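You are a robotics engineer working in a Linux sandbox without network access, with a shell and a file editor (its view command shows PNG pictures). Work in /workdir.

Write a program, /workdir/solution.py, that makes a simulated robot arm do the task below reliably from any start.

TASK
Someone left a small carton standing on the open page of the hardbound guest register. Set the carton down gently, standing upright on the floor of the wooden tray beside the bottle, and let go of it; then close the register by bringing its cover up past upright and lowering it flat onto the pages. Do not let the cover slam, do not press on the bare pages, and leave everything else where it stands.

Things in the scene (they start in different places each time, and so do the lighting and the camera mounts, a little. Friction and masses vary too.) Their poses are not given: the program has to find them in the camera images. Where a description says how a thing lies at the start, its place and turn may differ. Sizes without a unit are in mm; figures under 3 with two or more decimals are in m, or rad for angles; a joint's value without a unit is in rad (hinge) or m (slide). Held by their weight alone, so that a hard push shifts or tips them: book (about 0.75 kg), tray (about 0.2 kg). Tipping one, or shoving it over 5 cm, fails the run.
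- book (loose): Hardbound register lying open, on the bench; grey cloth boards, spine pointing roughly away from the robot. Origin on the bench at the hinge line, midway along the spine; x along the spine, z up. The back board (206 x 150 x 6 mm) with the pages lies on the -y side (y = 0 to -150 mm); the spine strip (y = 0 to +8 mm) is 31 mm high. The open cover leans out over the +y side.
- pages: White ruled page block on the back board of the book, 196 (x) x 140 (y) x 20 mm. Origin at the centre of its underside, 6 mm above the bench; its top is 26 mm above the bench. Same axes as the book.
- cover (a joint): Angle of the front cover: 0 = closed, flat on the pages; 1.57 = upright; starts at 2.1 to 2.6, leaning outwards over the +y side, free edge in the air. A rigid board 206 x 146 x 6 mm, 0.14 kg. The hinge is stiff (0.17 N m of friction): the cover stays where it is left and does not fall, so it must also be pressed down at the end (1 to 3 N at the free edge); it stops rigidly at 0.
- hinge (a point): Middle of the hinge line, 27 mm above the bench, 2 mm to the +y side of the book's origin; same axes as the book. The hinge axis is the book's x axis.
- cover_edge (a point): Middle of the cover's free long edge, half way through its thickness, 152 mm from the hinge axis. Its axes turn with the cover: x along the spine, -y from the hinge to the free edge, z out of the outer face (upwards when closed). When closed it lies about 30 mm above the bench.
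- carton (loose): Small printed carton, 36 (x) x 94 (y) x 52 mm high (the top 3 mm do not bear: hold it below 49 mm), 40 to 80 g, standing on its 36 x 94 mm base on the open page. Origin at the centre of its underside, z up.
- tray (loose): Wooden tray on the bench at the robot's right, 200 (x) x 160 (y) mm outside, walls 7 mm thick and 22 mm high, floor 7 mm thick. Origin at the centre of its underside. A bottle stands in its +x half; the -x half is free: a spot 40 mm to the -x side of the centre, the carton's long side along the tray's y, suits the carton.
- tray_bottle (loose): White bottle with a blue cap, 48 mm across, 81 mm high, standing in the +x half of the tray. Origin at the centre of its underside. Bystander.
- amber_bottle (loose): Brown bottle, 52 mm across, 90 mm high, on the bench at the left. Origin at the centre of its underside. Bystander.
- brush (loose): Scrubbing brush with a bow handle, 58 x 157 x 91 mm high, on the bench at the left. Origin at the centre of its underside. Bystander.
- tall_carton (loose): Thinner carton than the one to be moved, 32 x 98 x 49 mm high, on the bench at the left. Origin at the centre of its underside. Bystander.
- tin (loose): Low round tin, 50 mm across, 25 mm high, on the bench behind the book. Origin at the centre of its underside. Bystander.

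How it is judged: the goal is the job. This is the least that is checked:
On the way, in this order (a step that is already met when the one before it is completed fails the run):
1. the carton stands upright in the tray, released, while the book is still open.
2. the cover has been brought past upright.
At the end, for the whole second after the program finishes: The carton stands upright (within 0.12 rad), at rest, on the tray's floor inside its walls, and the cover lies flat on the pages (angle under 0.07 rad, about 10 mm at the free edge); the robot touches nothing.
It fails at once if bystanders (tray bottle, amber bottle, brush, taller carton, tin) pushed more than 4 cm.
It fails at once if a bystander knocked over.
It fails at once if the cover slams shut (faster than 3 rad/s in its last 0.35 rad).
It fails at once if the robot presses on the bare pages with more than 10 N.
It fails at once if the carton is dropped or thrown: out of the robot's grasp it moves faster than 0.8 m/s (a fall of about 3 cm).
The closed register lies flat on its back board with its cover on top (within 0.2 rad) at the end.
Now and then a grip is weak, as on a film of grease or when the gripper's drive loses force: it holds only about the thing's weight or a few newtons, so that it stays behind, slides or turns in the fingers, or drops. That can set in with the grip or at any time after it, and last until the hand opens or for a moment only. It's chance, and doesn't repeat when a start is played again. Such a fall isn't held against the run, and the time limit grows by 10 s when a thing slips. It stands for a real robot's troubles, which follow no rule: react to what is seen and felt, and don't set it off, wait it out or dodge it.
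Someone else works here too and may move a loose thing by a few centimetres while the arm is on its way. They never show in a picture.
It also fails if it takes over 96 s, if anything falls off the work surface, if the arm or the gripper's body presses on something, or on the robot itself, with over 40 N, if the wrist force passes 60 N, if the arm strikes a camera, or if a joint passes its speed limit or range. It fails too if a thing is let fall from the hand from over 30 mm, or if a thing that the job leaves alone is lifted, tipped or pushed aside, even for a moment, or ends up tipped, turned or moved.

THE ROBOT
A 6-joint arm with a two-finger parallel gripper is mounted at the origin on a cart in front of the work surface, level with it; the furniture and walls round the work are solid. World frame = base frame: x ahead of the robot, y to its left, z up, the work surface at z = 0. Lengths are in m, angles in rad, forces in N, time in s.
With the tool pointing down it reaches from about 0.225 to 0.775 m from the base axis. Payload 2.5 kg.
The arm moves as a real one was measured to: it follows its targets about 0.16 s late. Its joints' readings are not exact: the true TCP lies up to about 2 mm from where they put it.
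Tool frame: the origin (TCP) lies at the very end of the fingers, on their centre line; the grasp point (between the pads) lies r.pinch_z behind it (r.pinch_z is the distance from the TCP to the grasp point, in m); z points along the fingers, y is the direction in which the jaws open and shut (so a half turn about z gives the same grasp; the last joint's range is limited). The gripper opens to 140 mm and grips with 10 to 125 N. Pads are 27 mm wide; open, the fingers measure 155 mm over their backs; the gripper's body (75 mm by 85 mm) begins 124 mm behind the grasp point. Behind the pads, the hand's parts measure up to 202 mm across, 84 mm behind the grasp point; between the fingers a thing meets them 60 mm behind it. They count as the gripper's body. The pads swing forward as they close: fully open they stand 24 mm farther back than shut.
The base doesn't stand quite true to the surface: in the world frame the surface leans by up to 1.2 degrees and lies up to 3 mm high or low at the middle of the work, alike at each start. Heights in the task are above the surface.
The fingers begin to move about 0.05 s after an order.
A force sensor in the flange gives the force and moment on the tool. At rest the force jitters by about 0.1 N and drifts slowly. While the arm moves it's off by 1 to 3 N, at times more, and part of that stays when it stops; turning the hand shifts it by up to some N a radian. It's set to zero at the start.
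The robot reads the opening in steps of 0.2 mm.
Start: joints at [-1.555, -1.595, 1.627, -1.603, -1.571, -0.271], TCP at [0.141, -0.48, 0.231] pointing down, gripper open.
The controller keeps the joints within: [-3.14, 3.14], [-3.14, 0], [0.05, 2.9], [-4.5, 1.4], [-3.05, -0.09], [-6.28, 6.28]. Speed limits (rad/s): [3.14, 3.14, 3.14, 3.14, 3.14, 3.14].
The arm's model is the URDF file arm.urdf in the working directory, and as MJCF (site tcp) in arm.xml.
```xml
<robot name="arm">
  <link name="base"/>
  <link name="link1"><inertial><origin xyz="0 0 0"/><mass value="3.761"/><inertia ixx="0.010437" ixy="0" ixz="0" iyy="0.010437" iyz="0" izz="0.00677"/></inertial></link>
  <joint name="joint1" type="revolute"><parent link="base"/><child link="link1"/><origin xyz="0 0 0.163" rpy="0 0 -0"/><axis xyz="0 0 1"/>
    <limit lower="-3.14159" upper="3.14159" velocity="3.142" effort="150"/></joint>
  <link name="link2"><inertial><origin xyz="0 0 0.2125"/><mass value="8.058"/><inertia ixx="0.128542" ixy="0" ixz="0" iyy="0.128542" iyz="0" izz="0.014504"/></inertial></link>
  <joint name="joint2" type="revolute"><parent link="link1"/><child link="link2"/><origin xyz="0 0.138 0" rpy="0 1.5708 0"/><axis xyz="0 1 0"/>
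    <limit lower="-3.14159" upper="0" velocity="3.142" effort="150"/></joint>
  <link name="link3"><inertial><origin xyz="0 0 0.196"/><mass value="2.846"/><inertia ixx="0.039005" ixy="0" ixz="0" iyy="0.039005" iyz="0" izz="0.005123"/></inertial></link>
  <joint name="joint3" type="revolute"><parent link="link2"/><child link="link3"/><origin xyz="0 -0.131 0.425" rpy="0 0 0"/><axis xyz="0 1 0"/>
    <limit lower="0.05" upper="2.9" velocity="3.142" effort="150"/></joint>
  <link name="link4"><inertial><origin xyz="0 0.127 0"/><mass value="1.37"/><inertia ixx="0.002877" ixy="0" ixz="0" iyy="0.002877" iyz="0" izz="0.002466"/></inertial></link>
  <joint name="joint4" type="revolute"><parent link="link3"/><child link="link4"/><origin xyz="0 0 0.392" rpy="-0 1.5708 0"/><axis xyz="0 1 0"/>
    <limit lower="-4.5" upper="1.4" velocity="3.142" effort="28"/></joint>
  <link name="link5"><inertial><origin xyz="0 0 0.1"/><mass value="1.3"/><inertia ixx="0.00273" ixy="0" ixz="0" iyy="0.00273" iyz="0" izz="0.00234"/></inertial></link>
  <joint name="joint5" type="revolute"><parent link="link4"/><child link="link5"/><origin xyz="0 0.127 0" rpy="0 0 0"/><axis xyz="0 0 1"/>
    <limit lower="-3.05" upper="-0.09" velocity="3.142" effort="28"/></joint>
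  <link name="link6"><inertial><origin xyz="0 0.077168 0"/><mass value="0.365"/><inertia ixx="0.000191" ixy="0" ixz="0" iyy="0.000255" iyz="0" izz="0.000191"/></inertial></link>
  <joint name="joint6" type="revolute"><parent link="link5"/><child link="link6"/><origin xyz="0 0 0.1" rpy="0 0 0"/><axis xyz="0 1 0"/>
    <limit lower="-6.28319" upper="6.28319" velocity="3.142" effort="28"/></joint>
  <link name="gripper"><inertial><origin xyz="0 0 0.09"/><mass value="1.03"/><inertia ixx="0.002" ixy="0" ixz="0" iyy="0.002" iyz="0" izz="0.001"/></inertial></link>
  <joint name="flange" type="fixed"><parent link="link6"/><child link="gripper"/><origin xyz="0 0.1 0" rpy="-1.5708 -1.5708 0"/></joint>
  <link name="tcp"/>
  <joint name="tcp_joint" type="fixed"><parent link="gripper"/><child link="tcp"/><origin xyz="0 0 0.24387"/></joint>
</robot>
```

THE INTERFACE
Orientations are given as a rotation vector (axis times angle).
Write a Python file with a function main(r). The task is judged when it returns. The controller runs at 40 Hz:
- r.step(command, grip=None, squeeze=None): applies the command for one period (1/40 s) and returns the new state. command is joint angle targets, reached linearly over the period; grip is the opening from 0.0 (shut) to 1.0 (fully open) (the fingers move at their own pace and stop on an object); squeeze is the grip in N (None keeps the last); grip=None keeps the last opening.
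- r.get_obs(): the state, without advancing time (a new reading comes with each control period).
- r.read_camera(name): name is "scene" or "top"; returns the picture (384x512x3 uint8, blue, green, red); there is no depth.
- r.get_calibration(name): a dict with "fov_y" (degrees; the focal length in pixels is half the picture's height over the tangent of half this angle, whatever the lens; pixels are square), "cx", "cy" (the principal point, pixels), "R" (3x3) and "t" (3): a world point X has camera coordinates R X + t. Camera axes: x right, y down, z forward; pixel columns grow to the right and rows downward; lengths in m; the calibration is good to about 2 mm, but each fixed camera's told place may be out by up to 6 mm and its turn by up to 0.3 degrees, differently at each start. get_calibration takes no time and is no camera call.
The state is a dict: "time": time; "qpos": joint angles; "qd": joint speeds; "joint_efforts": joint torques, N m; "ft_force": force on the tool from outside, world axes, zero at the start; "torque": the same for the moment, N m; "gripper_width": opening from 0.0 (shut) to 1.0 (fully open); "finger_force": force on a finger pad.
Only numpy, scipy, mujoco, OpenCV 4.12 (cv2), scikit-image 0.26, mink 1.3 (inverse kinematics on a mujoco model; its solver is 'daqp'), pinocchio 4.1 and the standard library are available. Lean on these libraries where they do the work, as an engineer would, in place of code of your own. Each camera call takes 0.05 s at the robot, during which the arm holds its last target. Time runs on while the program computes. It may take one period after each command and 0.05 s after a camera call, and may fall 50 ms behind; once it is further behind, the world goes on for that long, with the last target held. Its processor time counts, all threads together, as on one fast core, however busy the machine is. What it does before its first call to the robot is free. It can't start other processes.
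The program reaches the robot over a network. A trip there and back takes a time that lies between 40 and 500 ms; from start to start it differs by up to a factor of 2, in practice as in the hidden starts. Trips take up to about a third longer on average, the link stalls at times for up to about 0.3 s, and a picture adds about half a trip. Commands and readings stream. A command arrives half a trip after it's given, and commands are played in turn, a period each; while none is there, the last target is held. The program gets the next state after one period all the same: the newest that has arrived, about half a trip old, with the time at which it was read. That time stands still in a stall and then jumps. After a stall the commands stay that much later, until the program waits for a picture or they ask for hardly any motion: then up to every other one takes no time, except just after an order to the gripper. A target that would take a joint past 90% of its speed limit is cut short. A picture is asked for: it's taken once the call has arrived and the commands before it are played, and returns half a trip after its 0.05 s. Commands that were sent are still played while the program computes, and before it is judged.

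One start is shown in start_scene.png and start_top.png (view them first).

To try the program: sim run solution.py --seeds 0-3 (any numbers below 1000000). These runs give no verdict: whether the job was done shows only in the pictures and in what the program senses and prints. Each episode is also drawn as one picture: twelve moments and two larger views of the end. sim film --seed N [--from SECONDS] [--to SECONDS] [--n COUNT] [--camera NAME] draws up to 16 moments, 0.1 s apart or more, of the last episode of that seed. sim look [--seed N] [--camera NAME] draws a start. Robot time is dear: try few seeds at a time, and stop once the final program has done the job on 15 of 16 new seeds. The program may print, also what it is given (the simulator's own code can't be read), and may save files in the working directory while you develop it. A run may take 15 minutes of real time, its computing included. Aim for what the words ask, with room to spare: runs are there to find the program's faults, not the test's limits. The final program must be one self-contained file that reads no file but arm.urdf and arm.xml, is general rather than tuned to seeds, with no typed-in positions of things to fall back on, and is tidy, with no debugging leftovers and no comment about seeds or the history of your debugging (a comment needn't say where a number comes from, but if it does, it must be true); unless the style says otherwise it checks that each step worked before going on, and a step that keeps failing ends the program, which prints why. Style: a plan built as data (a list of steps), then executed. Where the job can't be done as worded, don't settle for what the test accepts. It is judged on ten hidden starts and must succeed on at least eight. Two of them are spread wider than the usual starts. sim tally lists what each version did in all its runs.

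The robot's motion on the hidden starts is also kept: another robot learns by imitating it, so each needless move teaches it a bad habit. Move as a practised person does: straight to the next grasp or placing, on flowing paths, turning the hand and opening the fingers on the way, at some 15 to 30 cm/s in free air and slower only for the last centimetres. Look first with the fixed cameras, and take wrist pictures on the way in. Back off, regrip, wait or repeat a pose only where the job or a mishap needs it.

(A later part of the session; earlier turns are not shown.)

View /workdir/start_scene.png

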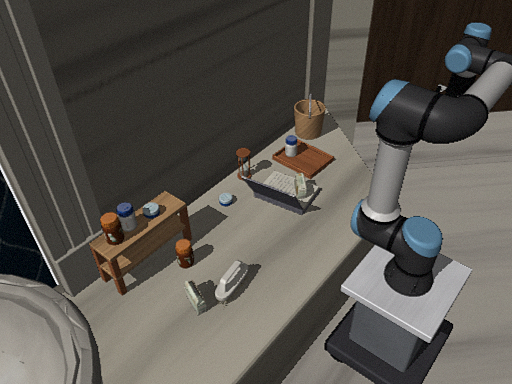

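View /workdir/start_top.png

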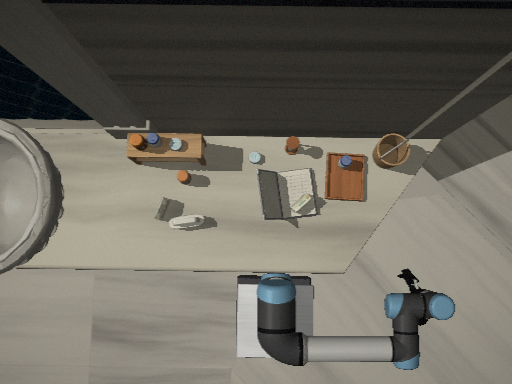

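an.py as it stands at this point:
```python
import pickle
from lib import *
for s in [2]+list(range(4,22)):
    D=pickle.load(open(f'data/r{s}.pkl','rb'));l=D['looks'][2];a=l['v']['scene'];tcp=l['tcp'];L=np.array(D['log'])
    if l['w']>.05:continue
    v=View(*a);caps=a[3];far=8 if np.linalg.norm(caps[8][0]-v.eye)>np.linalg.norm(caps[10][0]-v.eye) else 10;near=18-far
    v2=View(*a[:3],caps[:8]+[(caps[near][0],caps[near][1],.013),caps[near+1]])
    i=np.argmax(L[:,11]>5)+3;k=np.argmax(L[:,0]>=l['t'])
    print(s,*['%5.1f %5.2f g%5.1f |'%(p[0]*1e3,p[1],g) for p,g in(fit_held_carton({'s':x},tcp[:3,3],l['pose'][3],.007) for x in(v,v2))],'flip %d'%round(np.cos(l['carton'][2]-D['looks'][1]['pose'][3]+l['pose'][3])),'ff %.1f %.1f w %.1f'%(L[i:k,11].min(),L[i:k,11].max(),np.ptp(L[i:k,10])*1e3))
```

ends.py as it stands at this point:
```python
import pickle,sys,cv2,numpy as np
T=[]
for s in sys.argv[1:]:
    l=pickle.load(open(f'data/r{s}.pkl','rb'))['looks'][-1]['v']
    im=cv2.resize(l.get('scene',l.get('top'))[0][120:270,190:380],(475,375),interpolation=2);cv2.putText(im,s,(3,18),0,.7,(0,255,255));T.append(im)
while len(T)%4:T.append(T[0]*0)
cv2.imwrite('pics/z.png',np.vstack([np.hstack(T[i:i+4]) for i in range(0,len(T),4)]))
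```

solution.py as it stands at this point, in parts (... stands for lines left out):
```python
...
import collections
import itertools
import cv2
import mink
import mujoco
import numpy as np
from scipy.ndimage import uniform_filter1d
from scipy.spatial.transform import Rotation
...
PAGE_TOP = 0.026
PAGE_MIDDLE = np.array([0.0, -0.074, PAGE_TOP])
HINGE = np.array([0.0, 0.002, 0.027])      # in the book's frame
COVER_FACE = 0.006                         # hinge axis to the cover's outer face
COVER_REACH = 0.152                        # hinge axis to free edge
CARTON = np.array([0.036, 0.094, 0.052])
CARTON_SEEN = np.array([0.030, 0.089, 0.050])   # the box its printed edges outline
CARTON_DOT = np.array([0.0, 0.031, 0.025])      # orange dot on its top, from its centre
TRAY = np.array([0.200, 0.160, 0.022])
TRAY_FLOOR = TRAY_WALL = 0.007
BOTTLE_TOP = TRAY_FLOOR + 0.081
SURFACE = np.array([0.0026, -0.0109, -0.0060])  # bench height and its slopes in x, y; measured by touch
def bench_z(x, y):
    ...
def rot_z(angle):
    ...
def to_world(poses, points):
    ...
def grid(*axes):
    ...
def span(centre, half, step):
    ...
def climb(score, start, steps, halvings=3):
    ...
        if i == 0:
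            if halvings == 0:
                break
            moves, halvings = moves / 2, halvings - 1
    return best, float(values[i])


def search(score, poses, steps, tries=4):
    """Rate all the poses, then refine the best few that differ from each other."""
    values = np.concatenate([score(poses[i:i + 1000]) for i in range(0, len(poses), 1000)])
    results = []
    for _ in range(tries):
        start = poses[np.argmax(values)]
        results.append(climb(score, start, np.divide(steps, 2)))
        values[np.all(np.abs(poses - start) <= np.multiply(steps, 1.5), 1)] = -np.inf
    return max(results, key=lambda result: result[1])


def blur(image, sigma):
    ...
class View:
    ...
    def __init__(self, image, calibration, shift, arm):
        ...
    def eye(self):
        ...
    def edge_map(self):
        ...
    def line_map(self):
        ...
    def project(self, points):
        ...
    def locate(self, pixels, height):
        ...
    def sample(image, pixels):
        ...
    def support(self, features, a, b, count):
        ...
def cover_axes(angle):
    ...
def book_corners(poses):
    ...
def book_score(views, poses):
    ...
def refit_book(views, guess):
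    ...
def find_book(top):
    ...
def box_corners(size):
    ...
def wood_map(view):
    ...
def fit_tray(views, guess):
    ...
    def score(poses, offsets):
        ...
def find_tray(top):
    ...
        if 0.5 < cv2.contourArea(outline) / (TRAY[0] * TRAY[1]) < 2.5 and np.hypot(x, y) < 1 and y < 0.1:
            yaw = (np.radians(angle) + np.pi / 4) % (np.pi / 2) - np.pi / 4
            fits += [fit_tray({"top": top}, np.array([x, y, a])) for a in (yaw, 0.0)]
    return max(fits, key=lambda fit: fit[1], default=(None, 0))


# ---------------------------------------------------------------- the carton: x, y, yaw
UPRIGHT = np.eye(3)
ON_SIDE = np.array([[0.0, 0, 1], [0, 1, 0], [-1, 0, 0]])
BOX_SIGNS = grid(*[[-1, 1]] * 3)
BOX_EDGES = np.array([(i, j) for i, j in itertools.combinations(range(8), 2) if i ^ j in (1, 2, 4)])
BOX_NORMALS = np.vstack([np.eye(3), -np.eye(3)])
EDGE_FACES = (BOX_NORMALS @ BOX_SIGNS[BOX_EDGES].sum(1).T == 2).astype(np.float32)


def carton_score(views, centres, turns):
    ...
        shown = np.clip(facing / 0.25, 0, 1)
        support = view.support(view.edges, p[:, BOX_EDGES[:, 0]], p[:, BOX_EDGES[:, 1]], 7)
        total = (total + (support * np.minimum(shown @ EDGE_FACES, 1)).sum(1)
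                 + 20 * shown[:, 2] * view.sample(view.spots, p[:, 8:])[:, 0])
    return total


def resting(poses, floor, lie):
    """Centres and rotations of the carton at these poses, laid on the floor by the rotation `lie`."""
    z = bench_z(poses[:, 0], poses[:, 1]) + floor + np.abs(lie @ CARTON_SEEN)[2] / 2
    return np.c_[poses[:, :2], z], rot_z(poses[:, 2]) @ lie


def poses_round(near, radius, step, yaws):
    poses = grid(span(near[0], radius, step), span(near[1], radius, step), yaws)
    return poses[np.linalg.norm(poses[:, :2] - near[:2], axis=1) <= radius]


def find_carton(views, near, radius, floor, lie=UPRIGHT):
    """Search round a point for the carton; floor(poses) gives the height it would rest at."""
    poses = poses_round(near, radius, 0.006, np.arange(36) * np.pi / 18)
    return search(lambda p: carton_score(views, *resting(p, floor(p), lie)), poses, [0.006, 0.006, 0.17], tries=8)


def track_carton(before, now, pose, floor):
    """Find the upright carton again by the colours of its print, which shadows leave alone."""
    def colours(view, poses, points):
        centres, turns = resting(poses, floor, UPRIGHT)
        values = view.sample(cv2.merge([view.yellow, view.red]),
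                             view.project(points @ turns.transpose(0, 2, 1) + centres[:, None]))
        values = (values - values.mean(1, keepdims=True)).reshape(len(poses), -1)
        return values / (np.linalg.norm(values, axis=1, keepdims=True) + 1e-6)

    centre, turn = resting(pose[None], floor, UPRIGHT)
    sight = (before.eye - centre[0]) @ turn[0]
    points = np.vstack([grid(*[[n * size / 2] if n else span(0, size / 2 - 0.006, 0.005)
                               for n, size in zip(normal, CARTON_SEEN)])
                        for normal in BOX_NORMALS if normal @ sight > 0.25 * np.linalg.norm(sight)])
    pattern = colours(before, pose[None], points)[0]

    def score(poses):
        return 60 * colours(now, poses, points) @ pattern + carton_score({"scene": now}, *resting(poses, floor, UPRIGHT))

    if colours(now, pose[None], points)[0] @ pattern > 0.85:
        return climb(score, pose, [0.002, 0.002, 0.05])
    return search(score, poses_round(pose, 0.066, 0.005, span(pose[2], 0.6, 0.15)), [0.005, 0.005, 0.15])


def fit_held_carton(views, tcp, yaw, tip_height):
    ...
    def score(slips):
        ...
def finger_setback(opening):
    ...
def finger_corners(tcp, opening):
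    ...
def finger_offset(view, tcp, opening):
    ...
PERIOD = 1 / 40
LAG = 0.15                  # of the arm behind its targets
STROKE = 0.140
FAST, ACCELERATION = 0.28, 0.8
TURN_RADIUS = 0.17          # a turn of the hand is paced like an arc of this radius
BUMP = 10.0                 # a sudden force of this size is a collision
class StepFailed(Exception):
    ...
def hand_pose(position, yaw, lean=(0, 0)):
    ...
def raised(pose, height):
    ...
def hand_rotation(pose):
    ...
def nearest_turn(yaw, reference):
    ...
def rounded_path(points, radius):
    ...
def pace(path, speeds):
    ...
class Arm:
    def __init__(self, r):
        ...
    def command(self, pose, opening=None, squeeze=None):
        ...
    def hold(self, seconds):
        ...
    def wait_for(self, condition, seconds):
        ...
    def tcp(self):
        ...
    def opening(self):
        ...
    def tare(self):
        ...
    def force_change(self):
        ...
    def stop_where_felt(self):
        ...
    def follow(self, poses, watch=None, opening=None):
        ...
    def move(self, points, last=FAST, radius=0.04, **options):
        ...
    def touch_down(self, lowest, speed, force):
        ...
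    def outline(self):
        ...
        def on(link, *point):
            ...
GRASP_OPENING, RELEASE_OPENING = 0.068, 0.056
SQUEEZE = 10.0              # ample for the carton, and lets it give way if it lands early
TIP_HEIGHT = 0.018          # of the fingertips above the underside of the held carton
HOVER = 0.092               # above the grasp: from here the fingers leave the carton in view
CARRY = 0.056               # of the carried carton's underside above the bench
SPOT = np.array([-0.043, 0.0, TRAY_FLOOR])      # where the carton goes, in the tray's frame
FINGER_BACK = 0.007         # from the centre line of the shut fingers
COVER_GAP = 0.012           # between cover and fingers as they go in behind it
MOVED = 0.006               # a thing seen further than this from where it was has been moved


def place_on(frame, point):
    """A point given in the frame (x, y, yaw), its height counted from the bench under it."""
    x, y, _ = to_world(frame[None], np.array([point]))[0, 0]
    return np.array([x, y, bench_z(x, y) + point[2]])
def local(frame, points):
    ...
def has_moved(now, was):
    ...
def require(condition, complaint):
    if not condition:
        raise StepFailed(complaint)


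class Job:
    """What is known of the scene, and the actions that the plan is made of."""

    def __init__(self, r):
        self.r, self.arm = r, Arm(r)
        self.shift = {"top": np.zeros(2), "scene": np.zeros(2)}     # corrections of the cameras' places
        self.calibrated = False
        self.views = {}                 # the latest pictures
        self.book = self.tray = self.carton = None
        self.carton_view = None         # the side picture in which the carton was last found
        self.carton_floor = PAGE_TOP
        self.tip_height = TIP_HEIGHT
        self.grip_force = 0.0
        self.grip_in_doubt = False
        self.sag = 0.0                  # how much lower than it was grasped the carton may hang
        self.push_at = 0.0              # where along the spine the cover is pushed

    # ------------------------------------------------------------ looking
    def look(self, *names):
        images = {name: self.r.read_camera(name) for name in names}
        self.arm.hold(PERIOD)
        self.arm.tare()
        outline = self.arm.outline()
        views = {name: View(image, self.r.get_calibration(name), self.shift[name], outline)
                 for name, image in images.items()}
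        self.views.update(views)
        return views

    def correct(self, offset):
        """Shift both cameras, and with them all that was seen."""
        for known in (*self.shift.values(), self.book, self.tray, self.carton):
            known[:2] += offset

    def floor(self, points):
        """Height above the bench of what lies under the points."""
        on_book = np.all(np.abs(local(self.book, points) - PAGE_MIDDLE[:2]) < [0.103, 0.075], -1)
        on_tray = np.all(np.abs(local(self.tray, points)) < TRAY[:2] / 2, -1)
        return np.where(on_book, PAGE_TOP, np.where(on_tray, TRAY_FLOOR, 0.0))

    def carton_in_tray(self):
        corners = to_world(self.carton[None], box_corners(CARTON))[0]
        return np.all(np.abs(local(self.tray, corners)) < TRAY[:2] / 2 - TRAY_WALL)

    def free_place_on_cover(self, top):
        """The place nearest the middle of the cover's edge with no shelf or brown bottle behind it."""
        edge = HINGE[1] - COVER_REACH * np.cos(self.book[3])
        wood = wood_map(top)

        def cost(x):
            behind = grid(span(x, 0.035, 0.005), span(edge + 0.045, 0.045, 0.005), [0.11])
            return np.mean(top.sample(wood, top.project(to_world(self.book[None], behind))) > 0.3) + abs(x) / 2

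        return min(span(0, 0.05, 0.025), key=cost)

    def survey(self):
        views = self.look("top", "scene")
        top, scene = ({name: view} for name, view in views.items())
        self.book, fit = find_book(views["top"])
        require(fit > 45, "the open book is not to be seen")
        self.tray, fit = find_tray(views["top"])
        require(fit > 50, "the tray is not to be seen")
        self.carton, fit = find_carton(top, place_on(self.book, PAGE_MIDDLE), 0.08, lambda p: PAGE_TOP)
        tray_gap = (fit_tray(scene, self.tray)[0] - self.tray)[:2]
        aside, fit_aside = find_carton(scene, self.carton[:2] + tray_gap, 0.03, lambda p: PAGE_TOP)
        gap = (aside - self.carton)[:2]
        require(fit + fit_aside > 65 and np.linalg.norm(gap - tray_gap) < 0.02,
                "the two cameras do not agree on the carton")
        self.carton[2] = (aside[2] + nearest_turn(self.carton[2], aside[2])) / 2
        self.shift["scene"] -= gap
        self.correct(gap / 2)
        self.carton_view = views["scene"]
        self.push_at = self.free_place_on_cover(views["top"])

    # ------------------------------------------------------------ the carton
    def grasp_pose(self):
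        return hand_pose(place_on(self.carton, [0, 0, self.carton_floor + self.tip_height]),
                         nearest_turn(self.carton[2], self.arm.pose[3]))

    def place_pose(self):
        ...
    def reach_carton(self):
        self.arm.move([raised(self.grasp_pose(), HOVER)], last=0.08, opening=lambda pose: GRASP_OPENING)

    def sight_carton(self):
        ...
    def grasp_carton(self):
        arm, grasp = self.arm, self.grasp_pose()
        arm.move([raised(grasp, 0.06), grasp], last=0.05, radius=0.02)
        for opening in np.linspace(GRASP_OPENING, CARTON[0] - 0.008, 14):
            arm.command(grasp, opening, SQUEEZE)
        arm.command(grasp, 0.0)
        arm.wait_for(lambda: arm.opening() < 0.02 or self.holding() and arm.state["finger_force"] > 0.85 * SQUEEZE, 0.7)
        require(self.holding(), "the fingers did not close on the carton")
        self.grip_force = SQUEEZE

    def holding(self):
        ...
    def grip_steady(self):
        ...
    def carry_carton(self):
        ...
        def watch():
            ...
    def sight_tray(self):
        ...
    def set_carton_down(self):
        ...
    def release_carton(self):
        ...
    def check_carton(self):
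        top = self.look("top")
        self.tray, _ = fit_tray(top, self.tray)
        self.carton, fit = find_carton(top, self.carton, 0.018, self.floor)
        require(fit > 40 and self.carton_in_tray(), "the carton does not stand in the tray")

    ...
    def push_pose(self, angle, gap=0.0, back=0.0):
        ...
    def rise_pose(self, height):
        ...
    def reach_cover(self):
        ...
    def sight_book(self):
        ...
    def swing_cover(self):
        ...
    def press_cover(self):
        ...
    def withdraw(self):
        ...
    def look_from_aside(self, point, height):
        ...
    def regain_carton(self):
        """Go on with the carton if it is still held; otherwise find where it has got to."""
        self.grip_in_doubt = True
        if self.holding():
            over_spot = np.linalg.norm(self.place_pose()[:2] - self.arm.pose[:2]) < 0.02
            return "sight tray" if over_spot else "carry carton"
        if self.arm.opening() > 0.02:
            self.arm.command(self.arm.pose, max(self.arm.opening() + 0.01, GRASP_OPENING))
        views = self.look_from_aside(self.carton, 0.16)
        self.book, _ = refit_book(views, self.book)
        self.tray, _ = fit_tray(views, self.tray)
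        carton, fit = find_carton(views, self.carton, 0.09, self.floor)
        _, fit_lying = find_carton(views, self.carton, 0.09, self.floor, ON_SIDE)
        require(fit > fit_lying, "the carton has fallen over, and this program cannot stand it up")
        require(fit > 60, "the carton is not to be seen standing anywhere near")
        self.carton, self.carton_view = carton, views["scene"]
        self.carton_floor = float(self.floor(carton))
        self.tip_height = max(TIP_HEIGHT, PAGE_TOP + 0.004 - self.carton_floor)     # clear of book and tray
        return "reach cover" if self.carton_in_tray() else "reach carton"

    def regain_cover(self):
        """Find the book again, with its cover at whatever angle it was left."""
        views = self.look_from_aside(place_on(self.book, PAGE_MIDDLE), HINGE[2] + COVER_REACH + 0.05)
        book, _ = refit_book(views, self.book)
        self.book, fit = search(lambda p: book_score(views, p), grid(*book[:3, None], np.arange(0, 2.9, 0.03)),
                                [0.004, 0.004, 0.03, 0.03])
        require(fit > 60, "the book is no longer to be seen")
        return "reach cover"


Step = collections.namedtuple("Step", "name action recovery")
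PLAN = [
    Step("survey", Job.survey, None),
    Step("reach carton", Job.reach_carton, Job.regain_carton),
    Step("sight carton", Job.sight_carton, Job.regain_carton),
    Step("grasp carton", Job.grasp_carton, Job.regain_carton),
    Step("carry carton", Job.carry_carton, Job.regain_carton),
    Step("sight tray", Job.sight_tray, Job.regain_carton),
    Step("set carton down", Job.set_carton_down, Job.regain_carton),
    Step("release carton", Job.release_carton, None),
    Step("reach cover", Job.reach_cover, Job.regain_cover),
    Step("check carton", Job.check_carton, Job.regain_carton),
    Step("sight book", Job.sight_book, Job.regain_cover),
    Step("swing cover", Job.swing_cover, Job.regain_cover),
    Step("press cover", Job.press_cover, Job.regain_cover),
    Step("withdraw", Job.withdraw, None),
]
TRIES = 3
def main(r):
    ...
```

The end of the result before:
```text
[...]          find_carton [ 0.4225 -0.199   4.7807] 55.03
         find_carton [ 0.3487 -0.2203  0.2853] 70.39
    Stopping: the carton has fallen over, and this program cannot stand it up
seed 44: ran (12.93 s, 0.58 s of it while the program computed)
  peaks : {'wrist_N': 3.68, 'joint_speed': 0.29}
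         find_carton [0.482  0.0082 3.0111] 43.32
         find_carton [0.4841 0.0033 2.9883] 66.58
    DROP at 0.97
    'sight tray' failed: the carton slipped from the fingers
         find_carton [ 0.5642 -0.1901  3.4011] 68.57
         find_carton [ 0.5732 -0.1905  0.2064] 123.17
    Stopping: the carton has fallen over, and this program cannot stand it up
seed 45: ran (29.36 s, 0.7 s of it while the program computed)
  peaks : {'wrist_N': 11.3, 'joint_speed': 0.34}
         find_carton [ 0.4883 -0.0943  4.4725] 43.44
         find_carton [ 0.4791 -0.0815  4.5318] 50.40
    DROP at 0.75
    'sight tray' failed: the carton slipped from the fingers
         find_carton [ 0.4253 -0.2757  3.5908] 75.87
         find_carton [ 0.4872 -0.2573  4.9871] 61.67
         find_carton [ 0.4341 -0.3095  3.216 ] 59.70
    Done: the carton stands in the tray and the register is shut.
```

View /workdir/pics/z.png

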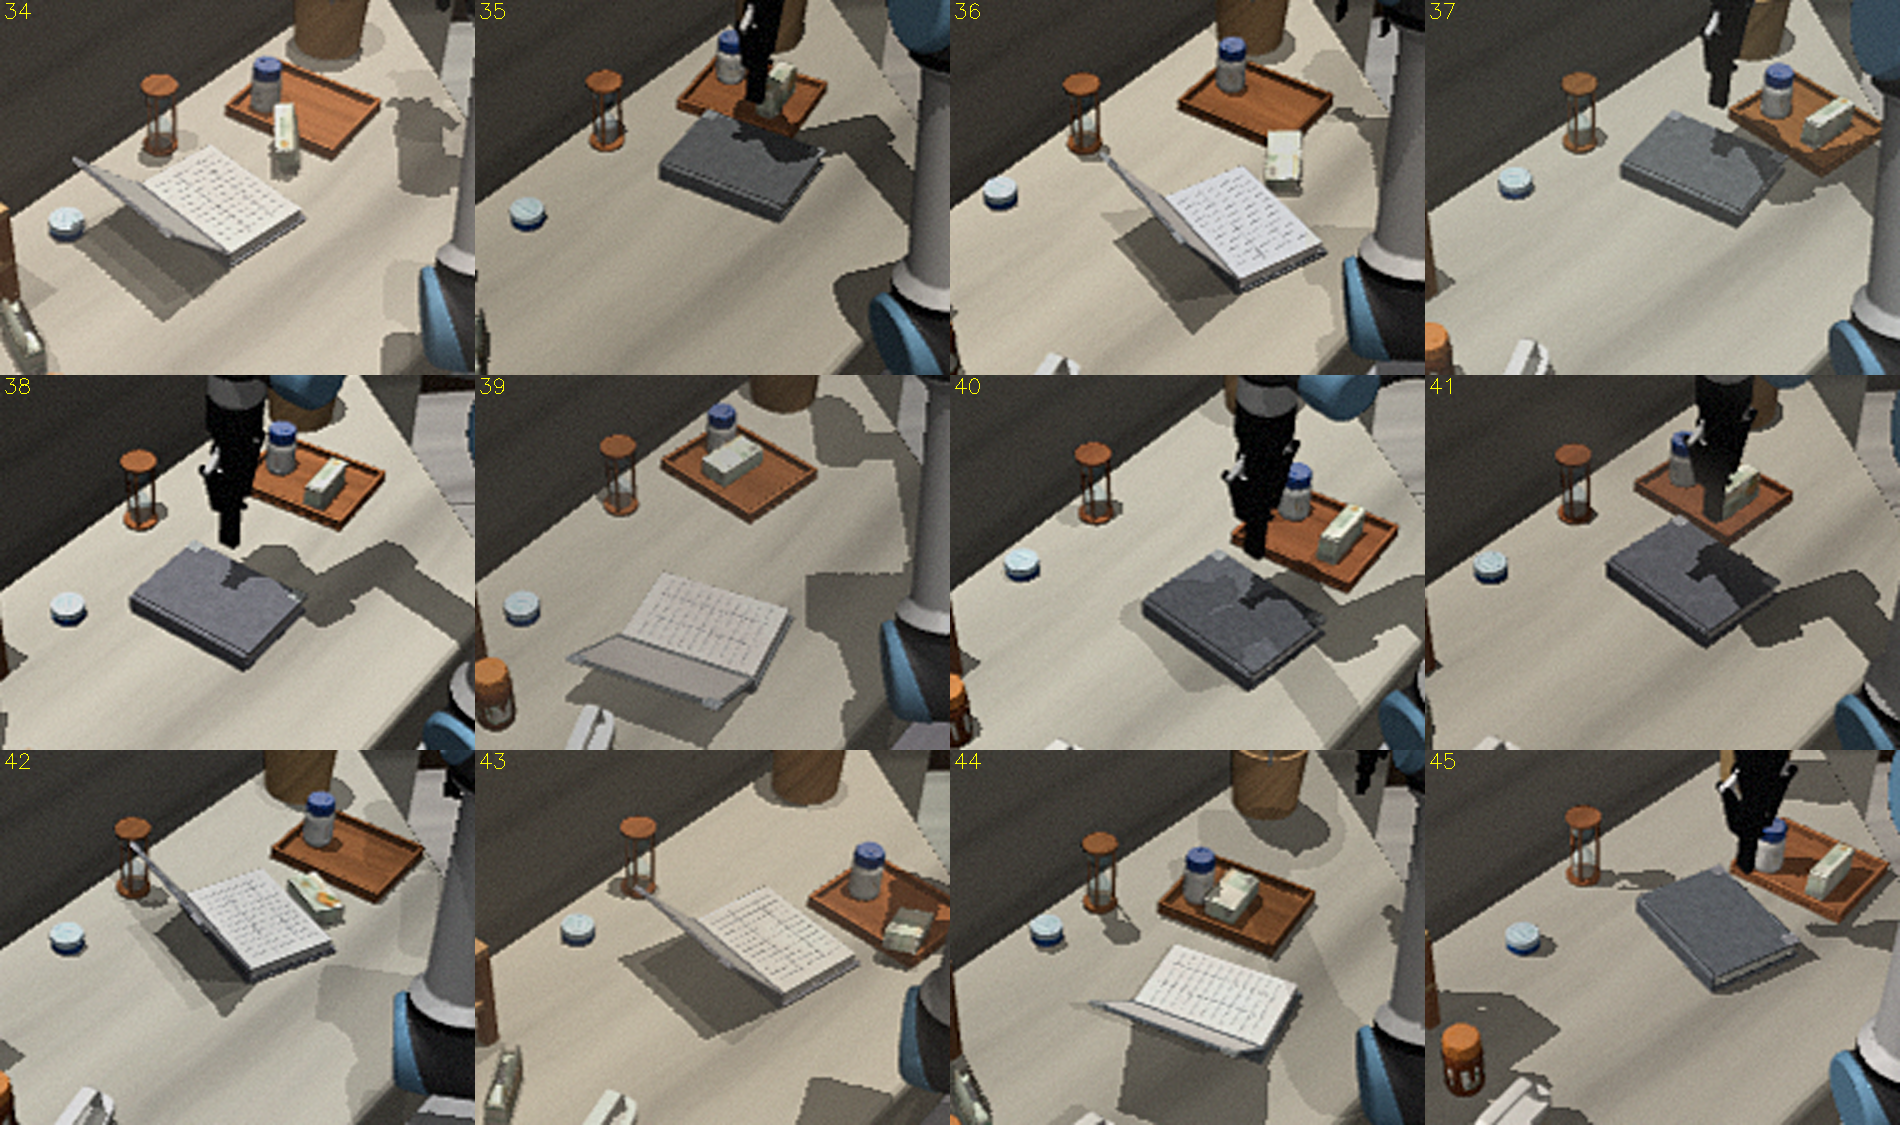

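```bash
cd /workdir; grep -A42 '^seed 38:' log.txt | grep -E 'look|touch|held|sag'; grep -E 'held|touch.*w 0.03|sag' log.txt | head -40
python3 - <<'E'
s=open('solution.py').read()
def rep(a,b):
    global s
    assert a in s,a
    s=s.replace(a,b)
rep('''def resting(poses, floor, lie):
    """Centres and rotations of the carton at these poses, laid on the floor by the rotation `lie`."""
    z = bench_z(poses[:, 0], poses[:, 1]) + floor + np.abs(lie @ CARTON_SEEN)[2] / 2
    return np.c_[poses[:, :2], z], rot_z(poses[:, 2]) @ lie
''','''def standing(poses, floor):
    """Centres and rotations of the carton standing at these poses, `floor` above the bench."""
    z = bench_z(poses[:, 0], poses[:, 1]) + floor + CARTON_SEEN[2] / 2
    return np.c_[poses[:, :2], z], rot_z(poses[:, 2])
''')
rep('''floor, lie=UPRIGHT):
    """Search round a point for the carton; floor(poses) gives the height it would rest at."""''','''floor):
    """Search round a point for the standing carton."""''')
rep('''*resting(p, floor(p), lie)), poses, [0.006, 0.006, 0.17], tries=8)
''','''*standing(p, floor)), poses, [0.006, 0.006, 0.17], tries=8)


def find_fallen_carton(views, near):
    """Search round a point for the carton, standing, leaning or lying: (centre, rotation), and the fit."""
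    def score(poses):       # x, y, z, yaw, pitch, roll
        return carton_score(views, poses[:, :3], Rotation.from_euler("ZXY", poses[:, 3:]).as_matrix())

    flat = poses_round(near, 0.15, 0.008, np.arange(30) * np.pi / 15)
    fits = []
    for height, pitch, roll in ((0.028, 0, 0), (0.051, 0, 0), (0.04, 0.3, 0), (0.04, -0.3, 0),
                                (0.02, 0, np.pi / 2), (0.036, 0, np.pi / 2)):
        lie = Rotation.from_euler("XY", [pitch, roll]).as_matrix()
        z = bench_z(*near[:2]) + height
        for x, y, yaw in best_few(lambda p: carton_score(views, np.insert(p[:, :2], 2, z, 1), rot_z(p[:, 2]) @ lie),
                                  flat, [0.012, 0.012, 0.3], 4):
            fits.append(climb(score, [x, y, z, yaw, pitch, roll], [0.004] * 3 + [0.1, 0.1, 0.15], 2))
    pose, fit = max(fits, key=lambda result: result[1])
    return (pose[:3], Rotation.from_euler("ZXY", pose[3:]).as_matrix()), fit
''')
rep('''def search(score, poses, steps, tries=4):
    """Rate all the poses, then refine the best few that differ from each other."""''','''def best_few(score, poses, steps, count):
    """The best-rated poses that are not neighbours of each other."""''')
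rep('''    results = []
    for _ in range(tries):
        start = poses[np.argmax(values)]
        results.append(climb(score, start, np.divide(steps, 2)))
        values[np.all(np.abs(poses - start) <= np.multiply(steps, 1.5), 1)] = -np.inf
    return max(results, key=lambda result: result[1])
''','''    for _ in range(count):
        best = poses[np.argmax(values)]
        values[np.all(np.abs(poses - best) <= np.multiply(steps, 1.5), 1)] = -np.inf
        yield best


def search(score, poses, steps, tries=4):
    """Rate a grid of poses and refine the best few: the winner, and its score."""
    return max((climb(score, start, np.divide(steps, 2)) for start in best_few(score, poses, steps, tries)),
               key=lambda result: result[1])
''')
s=s.replace("resting(poses, floor, UPRIGHT)","standing(poses, floor)").replace("resting(pose[None], floor, UPRIGHT)","standing(pose[None], floor)").replace("lambda p: PAGE_TOP","PAGE_TOP")
rep('''UPRIGHT = np.eye(3)
ON_SIDE = np.array([[0.0, 0, 1], [0, 1, 0], [-1, 0, 0]])
''','')
a=s.index("    def floor(self");b=s.index("    def carton_in_tray");s=s[:a]+s[b:]
rep("0.018, self.floor)","0.018, TRAY_FLOOR)")
a=s.index("        carton, fit = find_carton(views, self.carton, 0.09");b=s.index("    def regain_cover")
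s=s[:a]+'''        (centre, turn), fit = find_fallen_carton(views, self.carton)
        require(fit > 80, "the carton is not to be seen near where it was lost")
        require(turn[2, 2] > np.cos(0.7), "the carton has fallen over, and this program cannot stand it up")
        self.carton = np.array([*centre[:2], np.arctan2(turn[1, 0], turn[0, 0])])
        self.carton_view = views["scene"]
        self.carton_floor = centre[2] - bench_z(*centre[:2]) - CARTON_SEEN[2] / 2
        level = turn[2, 2] > np.cos(0.2)
        self.carton_lean = np.zeros(2) if level else np.array([-turn[1, 2], turn[0, 2]])
        self.tip_height = np.clip(PAGE_TOP + 0.006 - self.carton_floor, TIP_HEIGHT, 0.032)  # clear of book and tray
        placed = level and self.carton_in_tray() and self.carton_floor < TRAY_FLOOR + 0.005
        return "reach cover" if placed else "reach carton"

'''+s[b:]
rep('''        return hand_pose(place_on(self.carton, [0, 0, self.carton_floor + self.tip_height]),
                         nearest_turn(self.carton[2], self.arm.pose[3]))
''','''        """The hand square to the carton, drawn `back` along the fingers."""
        half = CARTON_SEEN[2] / 2
        pose = hand_pose(place_on(self.carton, [0, 0, self.carton_floor + half]),
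                         nearest_turn(self.carton[2], self.arm.pose[3]), self.carton_lean)
        pose[:3] += hand_rotation(pose)[:, 2] * (half - self.tip_height - back)
        return pose
''')
rep("def grasp_pose(self):","def grasp_pose(self, back=0.0):")
rep("raised(self.grasp_pose(), HOVER)","self.grasp_pose(HOVER)");rep("raised(grasp, 0.06)","self.grasp_pose(0.06)")
rep("        self.carton_floor = PAGE_TOP\n","        self.carton_floor, self.carton_lean = PAGE_TOP, np.zeros(2)\n")
rep("MOVED = 0.006","MOVED = 0.008")
open('solution.py','w').write(s)
E
cat > an.py <<'E'
import pickle,time
from solution import *
T=[]
for s in (34,36,37,38,39,41,42,43,44,45):
    D=pickle.load(open(f'data/r{s}.pkl','rb'));l=[l for l in D['looks'][1:] if len(l['v'])==2][0]
    V={n:View(*a) for n,a in l['v'].items()};t=time.time();(c,R),f=find_fallen_carton(V,l['carton'])
    print(s,c.round(3),R[:,2].round(2),round(f),np.linalg.norm(c[:2]-l['carton'][:2]).round(3),round(time.time()-t,1))
    for v in V.values():
        o=(v.project(c)-35).astype(int);im=cv2.resize(v.image[o[1]:o[1]+70,o[0]:o[0]+70],None,fx=5,fy=5,interpolation=2);p=v.project(box_corners(CARTON_SEEN)@R.T+c)
        for e in BOX_EDGES:cv2.line(im,*((p[e]-o+.5)*5).astype(int).tolist(),(0,0,255))
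        T.append(im)
cv2.imwrite('pics/z.png',np.vstack([np.hstack(T[i:i+4]) for i in range(0,len(T),4)]))
E
OMP_NUM_THREADS=1 python3 an.py
```

View /workdir/pics/z.png

```text
      look 0.8 ('top', 'scene')
      look 4.6 ('scene',)
      look 8.7 ('scene',)
      look 11.3 ('top', 'scene')
      look 13.9 ('scene',)
      look 17.0 ('scene',)
         fit_held_carton [0.0113 0.8188] 1.10
      look 17.7 ('top',)
         touch True after 69.37 mm 23.88 s w 0.035532
      look 45.9 ('top',)
         touch True after 0.61 mm 1.04 s w 0.0
    push_at 0.0 sag 0.04757374666491616
      look 52.3 ('top', 'scene')
      look 0.9 ('top', 'scene')
    push_at 0.0 sag 0.0
         fit_held_carton [ 0.0234 -0.0188] 24.89
         touch True after 5.69 mm 2.43 s w 0.035154000000000005
    push_at 0.0 sag 0.026318698365165462
    push_at 0.0 sag 0.0
         fit_held_carton [ 0.003  -0.1375] 0.48
         touch True after 12.40 mm 4.62 s w 0.035532
    push_at 0.0 sag 0.011442155634538115
         fit_held_carton [0.0113 0.8188] 1.10
         touch True after 69.37 mm 23.88 s w 0.035532
    push_at 0.0 sag 0.04757374666491616
    push_at 0.0 sag 0.0
         fit_held_carton [0.0279 0.025 ] 24.53
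         touch True after 10.10 mm 3.80 s w 0.034965
    push_at 0.0 sag 0.031112377607991487
         fit_held_carton [ 0.0047 -0.0438] 0.47
         touch True after 9.64 mm 3.78 s w 0.035343
    push_at 0.0 sag 0.008743094097605784
    push_at 0.0 sag 0.0
    push_at 0.0 sag 0.0
    push_at 0.0 sag 0.0
         fit_held_carton [-0.0066 -0.1688] 4.28
         touch True after 7.31 mm 3.13 s w 0.035532
    push_at 0.0 sag 0.0033311611040082387
34 [ 0.571 -0.164  0.039] [0.02 0.39 0.92] 112 0.112 1.9
36 [ 0.511 -0.341  0.006] [-0.99  0.05  0.14] 80 0.132 2.3
37 [ 0.516 -0.181  0.048] [ 0.03 -0.02  1.  ] 106 0.036 2.6
38 [ 0.539 -0.192  0.04 ] [-0.09  0.33  0.94] 112 0.11 2.7
39 [ 0.648 -0.239  0.019] [ 0.99 -0.13 -0.04] 130 0.05 2.8
41 [ 0.517 -0.073  0.05 ] [ 0.08 -0.08  0.99] 133 0.047 2.7
42 [ 0.47  -0.311  0.01 ] [-0.06  1.   -0.07] 85 0.063 2.6
43 [ 0.475 -0.301  0.029] [0.8  0.4  0.45] 102 0.139 2.7
44 [ 0.573 -0.191  0.02 ] [ 0.98  0.21 -0.07] 125 0.048 2.7
45 [ 0.424 -0.267  0.05 ] [-0.17 -0.07  0.98] 109 0.055 2.5
```

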